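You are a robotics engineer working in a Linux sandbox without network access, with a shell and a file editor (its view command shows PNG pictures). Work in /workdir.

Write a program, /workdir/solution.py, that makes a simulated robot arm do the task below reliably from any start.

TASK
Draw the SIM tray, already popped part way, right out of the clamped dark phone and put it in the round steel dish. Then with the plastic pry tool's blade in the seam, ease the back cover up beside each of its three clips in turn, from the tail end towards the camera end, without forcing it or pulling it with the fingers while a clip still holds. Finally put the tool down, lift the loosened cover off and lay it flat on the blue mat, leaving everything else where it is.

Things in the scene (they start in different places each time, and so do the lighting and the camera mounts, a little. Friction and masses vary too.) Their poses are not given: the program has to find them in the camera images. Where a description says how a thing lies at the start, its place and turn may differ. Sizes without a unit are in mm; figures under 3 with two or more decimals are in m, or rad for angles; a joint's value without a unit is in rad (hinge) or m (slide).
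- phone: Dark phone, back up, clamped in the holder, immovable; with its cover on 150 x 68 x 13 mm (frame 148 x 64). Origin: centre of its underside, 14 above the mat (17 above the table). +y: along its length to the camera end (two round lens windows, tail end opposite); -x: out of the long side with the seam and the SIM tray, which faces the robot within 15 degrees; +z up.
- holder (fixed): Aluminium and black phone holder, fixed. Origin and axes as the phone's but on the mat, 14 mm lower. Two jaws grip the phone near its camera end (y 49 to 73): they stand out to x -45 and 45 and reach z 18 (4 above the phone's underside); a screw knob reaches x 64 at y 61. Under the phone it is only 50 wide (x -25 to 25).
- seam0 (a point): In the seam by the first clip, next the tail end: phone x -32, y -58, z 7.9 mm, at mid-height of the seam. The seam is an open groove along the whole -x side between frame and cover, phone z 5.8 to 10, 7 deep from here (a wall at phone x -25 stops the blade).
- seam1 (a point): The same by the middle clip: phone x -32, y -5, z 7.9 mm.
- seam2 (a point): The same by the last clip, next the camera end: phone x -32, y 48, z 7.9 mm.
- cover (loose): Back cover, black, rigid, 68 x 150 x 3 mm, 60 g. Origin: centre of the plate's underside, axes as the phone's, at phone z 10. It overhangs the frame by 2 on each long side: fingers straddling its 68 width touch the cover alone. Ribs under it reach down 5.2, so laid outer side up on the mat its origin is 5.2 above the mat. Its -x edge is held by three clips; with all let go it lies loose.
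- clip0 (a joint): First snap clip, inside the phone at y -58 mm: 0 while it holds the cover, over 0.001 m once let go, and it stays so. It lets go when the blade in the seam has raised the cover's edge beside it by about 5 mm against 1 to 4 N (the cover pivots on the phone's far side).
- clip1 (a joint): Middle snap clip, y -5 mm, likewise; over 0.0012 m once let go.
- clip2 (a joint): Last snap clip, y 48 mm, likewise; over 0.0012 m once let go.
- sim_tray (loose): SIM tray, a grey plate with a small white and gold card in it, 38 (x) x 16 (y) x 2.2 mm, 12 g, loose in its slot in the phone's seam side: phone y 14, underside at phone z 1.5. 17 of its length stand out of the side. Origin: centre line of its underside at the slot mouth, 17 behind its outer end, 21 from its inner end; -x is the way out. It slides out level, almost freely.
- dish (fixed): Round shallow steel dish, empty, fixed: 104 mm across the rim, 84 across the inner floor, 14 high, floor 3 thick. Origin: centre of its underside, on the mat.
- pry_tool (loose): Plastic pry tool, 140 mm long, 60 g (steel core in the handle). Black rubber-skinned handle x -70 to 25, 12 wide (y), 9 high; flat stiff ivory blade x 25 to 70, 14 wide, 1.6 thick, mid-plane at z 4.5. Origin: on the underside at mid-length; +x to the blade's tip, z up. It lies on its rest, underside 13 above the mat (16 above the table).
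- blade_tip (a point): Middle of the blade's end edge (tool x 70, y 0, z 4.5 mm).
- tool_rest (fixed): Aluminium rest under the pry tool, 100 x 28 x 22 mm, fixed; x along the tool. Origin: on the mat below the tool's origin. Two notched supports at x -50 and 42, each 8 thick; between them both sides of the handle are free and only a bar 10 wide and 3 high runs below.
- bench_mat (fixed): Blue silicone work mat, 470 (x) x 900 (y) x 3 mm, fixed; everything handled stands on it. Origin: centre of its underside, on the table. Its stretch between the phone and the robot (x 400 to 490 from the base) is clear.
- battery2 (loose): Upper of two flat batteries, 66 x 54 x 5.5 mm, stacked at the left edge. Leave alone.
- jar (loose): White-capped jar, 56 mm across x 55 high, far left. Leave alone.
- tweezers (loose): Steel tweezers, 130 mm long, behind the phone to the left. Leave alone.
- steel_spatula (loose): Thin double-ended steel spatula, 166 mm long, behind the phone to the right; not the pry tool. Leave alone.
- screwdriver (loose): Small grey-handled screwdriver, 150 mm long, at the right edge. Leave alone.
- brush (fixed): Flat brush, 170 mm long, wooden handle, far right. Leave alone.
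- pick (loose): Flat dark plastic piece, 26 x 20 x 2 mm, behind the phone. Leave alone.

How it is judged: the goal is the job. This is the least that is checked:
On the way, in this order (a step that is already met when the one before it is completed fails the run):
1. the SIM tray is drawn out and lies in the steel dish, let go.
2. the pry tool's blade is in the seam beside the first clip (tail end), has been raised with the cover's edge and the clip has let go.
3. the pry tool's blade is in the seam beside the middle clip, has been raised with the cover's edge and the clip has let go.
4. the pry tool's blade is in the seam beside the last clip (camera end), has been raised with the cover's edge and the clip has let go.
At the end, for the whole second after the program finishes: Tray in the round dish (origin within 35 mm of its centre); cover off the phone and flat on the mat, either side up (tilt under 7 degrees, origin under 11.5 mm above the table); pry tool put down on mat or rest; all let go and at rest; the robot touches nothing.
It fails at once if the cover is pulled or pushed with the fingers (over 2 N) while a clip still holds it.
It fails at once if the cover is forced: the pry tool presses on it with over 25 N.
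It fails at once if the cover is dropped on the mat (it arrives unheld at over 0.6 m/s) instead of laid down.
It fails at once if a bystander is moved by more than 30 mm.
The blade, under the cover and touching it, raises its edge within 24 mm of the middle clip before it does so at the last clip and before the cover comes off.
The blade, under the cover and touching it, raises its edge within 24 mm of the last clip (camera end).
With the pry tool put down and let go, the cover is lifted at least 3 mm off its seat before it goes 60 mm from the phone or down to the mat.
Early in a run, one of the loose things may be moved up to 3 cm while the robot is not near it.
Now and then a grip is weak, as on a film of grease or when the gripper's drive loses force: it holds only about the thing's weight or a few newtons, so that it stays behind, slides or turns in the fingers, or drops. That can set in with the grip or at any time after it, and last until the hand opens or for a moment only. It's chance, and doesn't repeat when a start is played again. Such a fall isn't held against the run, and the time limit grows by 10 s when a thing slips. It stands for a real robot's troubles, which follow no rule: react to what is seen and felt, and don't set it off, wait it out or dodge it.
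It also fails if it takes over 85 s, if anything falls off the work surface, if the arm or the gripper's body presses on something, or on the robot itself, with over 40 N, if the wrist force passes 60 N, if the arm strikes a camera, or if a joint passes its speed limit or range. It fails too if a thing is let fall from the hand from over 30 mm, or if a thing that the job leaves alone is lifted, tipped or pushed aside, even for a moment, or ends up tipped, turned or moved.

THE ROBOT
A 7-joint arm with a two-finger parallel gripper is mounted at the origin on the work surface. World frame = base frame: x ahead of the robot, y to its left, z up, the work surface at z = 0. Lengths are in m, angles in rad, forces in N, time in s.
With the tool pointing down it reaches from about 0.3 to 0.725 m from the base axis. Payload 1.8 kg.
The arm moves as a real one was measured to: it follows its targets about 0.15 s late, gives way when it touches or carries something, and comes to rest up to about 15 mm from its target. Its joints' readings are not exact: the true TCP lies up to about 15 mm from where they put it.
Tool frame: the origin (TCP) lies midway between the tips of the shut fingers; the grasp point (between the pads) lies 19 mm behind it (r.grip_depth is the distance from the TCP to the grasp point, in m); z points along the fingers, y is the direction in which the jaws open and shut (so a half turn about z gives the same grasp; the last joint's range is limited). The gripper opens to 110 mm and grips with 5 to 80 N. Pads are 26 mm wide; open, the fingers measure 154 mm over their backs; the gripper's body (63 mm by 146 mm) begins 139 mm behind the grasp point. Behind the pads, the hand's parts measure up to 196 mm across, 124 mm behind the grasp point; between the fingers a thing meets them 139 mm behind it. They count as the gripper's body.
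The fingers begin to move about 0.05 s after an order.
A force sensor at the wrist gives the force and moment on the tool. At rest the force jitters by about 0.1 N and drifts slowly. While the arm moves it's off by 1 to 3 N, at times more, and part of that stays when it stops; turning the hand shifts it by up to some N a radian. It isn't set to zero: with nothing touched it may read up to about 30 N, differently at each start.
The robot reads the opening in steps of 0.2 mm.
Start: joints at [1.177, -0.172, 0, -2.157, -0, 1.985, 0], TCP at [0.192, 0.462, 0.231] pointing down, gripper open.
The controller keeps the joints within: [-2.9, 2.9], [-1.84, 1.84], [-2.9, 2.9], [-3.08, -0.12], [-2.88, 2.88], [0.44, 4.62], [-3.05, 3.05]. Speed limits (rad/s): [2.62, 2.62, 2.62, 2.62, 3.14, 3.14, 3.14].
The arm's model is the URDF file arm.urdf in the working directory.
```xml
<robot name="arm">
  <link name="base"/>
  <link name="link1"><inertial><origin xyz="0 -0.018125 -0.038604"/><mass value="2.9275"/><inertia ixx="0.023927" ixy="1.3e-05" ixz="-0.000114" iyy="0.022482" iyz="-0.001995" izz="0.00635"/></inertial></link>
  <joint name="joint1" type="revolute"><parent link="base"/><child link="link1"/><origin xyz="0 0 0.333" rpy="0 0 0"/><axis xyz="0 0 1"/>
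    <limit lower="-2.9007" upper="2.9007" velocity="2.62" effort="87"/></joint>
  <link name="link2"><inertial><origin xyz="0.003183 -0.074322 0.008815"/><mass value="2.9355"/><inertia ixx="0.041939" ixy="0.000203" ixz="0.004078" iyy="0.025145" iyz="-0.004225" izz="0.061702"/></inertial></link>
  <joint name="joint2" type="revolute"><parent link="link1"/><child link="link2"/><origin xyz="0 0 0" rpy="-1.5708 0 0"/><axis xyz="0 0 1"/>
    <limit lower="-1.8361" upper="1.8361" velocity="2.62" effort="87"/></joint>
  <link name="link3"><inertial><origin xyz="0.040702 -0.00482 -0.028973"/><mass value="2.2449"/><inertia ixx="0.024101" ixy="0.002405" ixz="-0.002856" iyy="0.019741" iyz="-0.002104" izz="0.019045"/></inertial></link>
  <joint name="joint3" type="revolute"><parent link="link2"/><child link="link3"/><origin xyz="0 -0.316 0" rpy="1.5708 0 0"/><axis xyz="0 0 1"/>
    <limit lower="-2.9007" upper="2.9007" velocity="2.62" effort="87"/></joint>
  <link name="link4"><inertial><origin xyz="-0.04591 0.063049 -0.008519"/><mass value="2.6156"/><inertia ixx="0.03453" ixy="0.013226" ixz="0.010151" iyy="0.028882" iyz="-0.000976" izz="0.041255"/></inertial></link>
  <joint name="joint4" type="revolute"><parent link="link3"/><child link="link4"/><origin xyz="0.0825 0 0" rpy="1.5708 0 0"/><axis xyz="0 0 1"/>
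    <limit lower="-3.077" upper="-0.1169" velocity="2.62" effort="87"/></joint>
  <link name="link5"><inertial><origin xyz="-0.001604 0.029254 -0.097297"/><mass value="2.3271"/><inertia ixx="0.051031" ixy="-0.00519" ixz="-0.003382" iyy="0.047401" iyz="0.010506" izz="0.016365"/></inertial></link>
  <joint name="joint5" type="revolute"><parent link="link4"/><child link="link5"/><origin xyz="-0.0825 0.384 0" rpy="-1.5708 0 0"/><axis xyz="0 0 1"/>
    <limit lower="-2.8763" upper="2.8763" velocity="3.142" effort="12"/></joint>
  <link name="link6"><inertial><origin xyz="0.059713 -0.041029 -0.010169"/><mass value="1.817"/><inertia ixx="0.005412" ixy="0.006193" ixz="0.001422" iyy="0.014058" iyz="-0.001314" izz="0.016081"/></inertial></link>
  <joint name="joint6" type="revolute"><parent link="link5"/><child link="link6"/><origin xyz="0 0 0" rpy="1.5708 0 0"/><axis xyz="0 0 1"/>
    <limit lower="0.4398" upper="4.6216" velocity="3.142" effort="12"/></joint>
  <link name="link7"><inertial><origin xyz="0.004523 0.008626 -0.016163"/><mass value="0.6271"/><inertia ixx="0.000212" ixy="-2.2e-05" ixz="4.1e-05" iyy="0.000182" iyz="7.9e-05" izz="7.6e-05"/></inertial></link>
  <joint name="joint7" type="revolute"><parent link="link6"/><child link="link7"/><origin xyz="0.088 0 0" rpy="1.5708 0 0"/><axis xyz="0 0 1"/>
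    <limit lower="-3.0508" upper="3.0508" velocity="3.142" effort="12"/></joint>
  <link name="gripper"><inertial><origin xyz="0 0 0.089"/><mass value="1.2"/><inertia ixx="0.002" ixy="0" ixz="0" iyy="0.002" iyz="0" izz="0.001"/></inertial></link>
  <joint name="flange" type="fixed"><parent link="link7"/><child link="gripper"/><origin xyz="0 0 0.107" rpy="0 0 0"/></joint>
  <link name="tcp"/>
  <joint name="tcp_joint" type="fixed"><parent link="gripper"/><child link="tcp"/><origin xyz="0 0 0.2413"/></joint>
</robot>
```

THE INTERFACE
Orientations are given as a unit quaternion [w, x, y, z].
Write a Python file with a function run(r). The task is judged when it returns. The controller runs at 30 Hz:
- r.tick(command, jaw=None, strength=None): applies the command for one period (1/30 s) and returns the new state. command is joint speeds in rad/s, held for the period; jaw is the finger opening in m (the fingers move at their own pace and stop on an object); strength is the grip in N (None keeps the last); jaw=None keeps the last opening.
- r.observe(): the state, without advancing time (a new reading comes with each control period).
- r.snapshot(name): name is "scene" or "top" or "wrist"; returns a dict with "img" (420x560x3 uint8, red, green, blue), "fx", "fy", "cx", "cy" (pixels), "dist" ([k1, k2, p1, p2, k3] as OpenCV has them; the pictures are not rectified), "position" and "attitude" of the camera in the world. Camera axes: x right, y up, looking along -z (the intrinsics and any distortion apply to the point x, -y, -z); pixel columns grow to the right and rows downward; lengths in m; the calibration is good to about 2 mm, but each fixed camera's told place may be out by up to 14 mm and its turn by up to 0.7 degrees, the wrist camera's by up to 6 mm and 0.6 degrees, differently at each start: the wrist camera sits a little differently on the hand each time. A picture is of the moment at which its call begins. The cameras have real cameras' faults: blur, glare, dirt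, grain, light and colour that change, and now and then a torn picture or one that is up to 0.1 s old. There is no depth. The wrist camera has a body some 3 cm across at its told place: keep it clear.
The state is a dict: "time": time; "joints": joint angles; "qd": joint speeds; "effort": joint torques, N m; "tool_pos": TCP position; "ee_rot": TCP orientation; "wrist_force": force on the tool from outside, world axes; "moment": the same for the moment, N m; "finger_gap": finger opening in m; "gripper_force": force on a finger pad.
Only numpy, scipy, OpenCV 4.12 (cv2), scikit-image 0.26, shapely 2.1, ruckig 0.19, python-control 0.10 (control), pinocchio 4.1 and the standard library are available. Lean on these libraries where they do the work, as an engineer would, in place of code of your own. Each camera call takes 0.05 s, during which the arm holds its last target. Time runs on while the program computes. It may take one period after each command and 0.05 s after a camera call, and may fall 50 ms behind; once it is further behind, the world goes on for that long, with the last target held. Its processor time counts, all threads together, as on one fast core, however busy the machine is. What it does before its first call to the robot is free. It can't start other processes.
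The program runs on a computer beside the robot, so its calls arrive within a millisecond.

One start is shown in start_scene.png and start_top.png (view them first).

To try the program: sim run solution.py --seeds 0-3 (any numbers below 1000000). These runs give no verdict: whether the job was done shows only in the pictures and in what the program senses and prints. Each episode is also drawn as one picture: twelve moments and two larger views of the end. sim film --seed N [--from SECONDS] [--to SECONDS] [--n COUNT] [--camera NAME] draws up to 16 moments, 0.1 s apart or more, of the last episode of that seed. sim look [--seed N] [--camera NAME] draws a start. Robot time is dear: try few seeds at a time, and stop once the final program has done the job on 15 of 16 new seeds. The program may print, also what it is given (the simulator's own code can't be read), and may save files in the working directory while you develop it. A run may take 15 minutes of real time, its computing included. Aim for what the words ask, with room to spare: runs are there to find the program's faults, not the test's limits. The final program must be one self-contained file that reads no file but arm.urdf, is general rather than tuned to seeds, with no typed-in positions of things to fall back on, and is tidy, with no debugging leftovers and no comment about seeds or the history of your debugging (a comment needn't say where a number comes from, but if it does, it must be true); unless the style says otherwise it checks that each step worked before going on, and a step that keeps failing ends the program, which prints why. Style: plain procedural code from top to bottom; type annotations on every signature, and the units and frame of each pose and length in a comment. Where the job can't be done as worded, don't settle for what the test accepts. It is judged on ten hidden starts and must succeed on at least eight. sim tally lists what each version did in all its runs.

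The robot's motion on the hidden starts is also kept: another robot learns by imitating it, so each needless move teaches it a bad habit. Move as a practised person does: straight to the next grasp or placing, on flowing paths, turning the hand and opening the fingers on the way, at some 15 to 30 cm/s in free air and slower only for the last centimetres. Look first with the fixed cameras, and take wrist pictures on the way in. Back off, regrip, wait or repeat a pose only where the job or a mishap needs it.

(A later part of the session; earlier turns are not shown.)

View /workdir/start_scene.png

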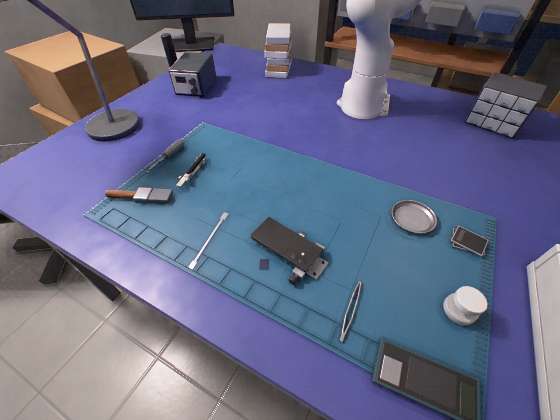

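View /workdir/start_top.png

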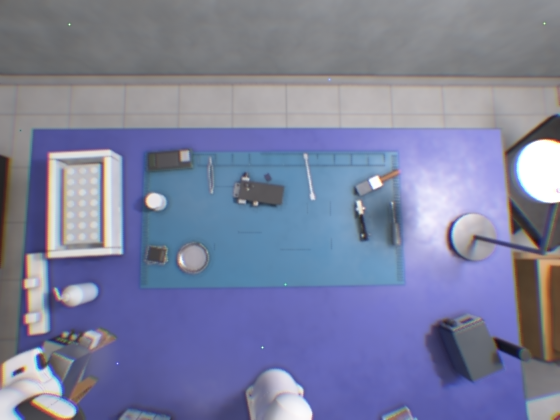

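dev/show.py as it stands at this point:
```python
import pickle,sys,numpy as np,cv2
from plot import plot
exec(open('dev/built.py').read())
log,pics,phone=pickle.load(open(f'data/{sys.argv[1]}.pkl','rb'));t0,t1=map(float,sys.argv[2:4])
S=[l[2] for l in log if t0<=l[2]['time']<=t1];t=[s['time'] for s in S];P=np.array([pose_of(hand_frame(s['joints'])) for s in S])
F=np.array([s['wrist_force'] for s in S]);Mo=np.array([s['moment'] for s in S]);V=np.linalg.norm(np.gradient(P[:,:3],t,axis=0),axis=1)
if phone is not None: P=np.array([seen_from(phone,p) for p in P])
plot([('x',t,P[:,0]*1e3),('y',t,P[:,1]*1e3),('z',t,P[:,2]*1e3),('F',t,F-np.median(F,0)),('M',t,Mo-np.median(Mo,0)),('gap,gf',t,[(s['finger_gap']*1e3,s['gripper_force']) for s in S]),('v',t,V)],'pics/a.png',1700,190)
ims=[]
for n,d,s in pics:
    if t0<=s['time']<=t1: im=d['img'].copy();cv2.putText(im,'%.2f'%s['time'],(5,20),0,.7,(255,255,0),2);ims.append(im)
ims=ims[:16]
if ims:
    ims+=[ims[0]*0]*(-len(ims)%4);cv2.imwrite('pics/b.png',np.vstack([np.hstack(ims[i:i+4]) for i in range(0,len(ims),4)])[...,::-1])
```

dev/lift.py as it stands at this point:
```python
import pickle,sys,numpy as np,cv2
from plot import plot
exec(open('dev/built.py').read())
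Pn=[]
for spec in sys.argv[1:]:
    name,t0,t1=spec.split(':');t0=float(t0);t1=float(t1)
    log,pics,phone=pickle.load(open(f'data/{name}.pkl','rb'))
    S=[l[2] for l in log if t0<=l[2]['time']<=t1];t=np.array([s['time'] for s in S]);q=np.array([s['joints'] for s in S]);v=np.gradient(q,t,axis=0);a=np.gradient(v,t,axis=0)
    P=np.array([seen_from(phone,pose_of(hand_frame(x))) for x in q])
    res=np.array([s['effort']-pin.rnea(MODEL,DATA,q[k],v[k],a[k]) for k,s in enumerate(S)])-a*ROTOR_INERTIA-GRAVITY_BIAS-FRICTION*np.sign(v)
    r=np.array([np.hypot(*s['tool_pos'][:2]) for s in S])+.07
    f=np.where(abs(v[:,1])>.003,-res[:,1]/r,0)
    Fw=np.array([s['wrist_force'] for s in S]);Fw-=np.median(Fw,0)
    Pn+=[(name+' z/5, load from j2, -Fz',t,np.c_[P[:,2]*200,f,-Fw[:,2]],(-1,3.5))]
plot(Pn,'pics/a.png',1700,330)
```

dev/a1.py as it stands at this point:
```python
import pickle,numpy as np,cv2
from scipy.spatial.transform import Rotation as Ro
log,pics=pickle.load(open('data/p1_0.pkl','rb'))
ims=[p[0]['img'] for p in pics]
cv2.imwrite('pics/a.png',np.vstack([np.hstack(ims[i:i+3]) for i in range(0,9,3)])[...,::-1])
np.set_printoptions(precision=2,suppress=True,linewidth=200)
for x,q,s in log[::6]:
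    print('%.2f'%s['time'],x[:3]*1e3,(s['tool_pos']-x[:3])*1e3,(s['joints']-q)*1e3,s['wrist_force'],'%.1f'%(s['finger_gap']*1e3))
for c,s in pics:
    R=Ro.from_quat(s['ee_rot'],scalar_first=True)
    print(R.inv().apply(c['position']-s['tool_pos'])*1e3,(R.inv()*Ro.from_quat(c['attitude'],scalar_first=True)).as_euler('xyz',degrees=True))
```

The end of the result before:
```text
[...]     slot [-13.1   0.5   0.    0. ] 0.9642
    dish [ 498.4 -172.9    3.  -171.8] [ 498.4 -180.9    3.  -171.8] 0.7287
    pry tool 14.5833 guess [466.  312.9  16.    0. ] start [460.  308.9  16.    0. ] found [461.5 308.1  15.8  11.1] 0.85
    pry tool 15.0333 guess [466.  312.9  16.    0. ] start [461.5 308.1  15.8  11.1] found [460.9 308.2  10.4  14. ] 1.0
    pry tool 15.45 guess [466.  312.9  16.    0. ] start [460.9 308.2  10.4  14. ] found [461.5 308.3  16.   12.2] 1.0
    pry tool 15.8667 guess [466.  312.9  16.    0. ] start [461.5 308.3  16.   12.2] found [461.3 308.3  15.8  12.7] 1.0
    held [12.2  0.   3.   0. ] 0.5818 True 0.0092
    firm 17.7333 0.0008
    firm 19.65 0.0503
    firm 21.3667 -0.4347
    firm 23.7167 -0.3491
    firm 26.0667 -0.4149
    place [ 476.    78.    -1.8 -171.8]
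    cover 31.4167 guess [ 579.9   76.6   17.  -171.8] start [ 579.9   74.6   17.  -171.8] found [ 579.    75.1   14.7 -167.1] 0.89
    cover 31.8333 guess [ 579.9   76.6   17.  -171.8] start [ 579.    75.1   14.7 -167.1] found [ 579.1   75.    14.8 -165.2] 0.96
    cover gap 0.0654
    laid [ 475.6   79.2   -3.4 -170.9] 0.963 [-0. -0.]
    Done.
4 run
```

```bash
cd /workdir; cat > dev/ov.py <<'E'
import pickle,sys,numpy as np,cv2
exec(open('dev/built.py').read())
np.set_printoptions(precision=1,suppress=True,linewidth=200)
def load(name):
    log,pics,phone=pickle.load(open(f'data/{name}.pkl','rb'))
    class R:
        def observe(s): return pics[2][2]
        def snapshot(s,n): return pics[2][1]
        def tick(s,*a,**k): return pics[2][2]
    arm=take_over(R());calibrate_wrist_camera(arm);vs=[]
    for n,d,s in pics[2:]:
        v=view_of(d);v.hand=hand_frame(s['joints']);v.gap=s['finger_gap'];v.frame=v.hand@arm.camera_mount;v.t=s['time'];v.s=s;vs.append(v)
    return arm,vs,phone,log
def draw(v,outline,fr,s=2):
    im=cv2.resize(v.img,None,fx=s,fy=s,interpolation=cv2.INTER_CUBIC);f=lambda p:tuple(((p+.5)*s-.5).round().astype(int).tolist())
    P=carried(fr,outline);px,n,w=find_edges(v,P,2);e=((project(v,P.mean(1))-px)*n).sum(1)
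    for p,a,b in zip(project(v,P.mean(1)),e,w): cv2.circle(im,f(p),1,(0,255,0) if b>.2 and abs(a)<.8 else (255,0,0),-1)
    return im
if __name__=='__main__':
    ims=[]
    for spec in sys.argv[1:]:
        name,t=spec.split(':');arm,vs,phone,_=load(name);v=min(vs,key=lambda v:abs(v.t-float(t)))
        fr,q=measure(v,COVER,phone,.02);print(spec,pose_of(fr)*1e3,q,fr[2,:2]*1e3,arm.camera_mount[:3,3]*1e3);ims.append(draw(v,COVER.outline,fr)[150:750,250:900])
    ims+=[ims[0]*0]*(-len(ims)%3);cv2.imwrite('pics/a.png',np.vstack([np.hstack(ims[i:i+3]) for i in range(0,len(ims),3)])[...,::-1])
E
python dev/ov.py r_7:52.1 r_8:28.4 r_9:3.43 r_9:35.5 r_8:33.4 r_8:35
```

View /workdir/pics/a.png

```text
r_7:52.1 [ 562.9   86.1   12.  -132.2] 0.7407407407407407 [ 8.2 54.5] [  83.6   -0.4 -222. ]
r_8:28.4 [621.2 113.1  14.5 154.3] 0.9444444444444444 [ 4.3 22.1] [  85.     0.1 -221.8]
r_9:3.43 [ 507.8 -102.8   14.   158.8] 0.8888888888888888 [14.9 -5.7] [  82.6   -4.1 -221.6]
r_9:35.5 [ 508.1 -102.1   17.4  157.9] 0.8888888888888888 [  7.4 -13.1] [  82.6   -4.1 -221.6]
r_8:33.4 [620.3 113.2  14.5 154.4] 0.6111111111111112 [-2.7 -3.8] [  85.     0.1 -221.8]
r_8:35 [619.6 113.3  15.8 155.1] 0.5925925925925926 [-10.9  -4.9] [  85.     0.1 -221.8]
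```

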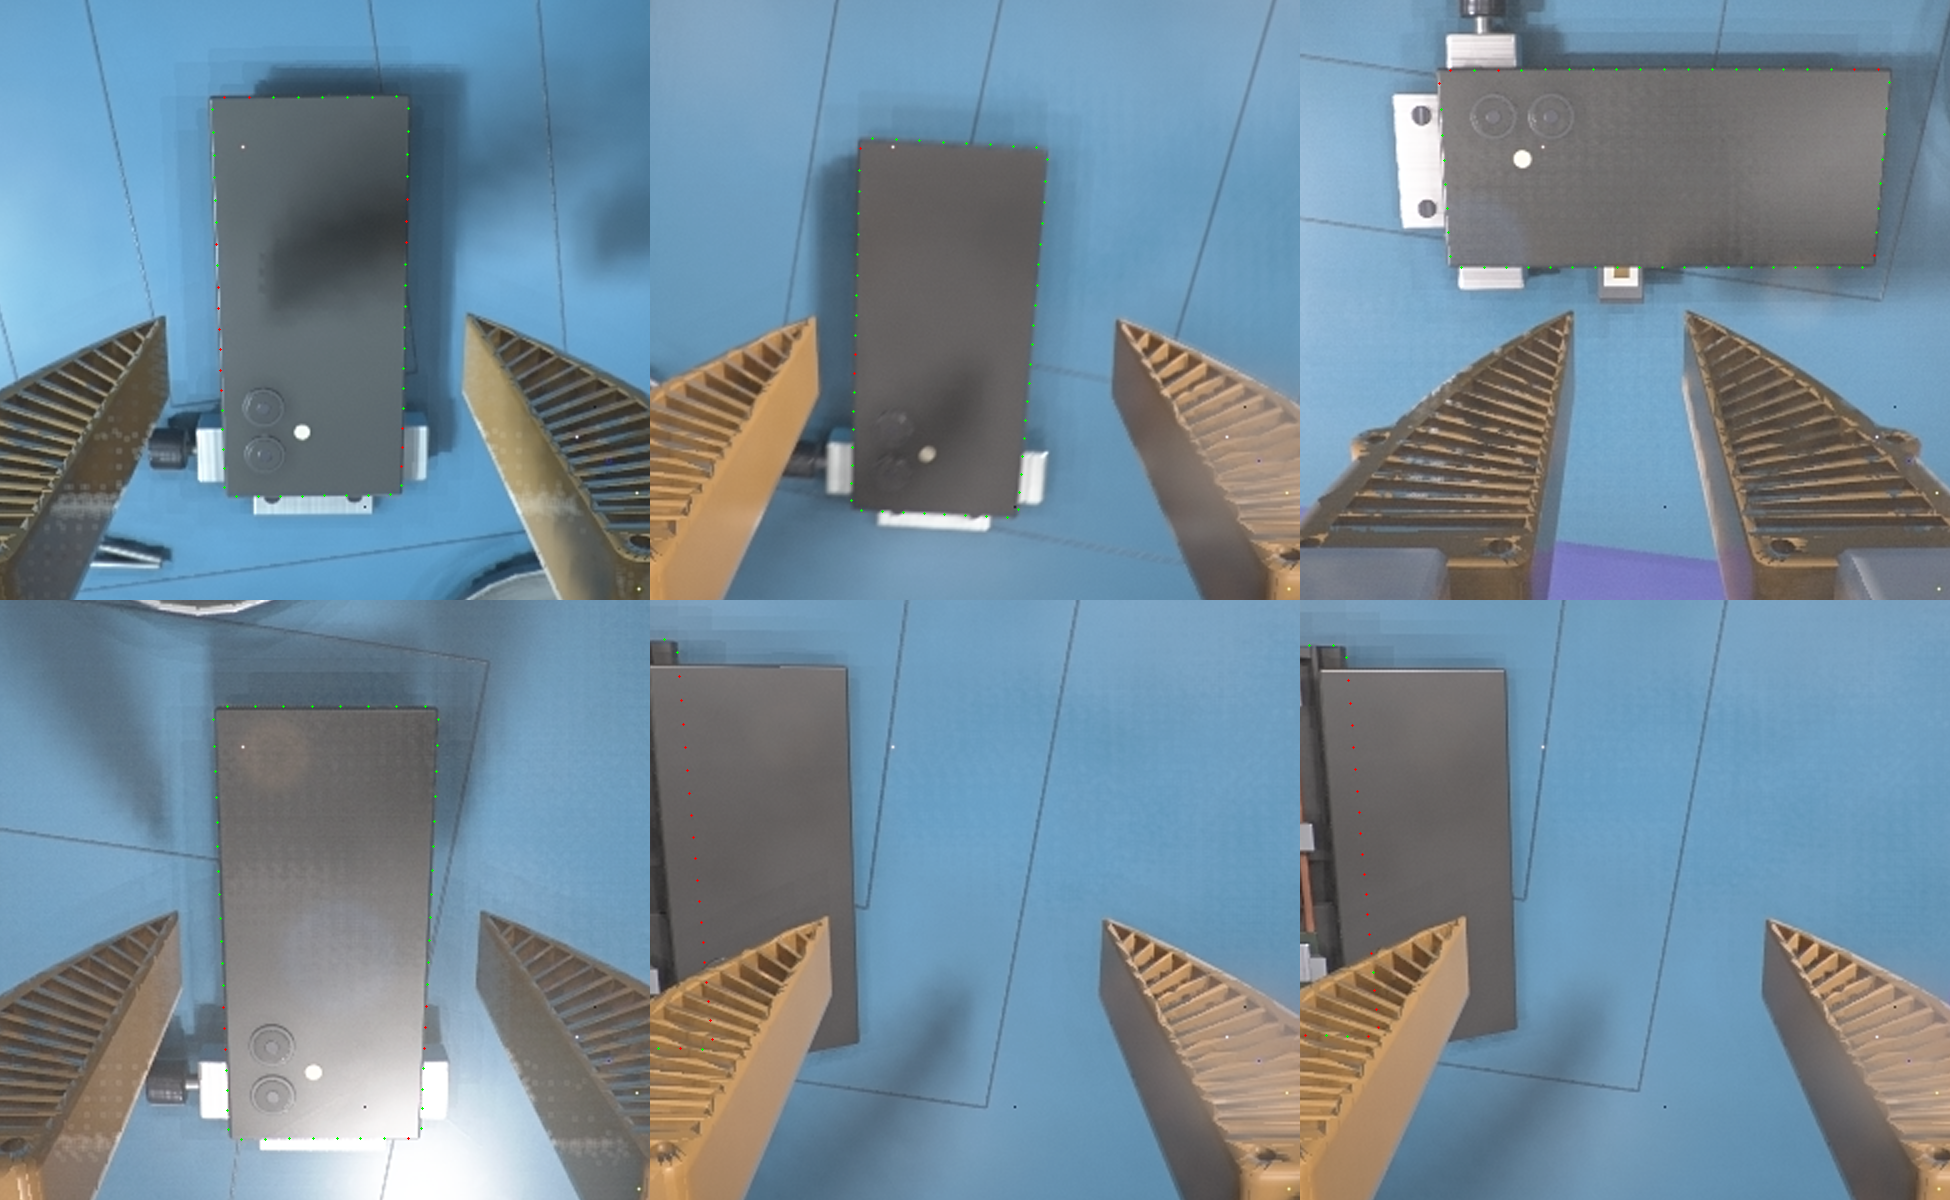

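```bash
cd /workdir; python dev/show.py r_9 5 15
```

View /workdir/pics/a.png

View /workdir/pics/b.png

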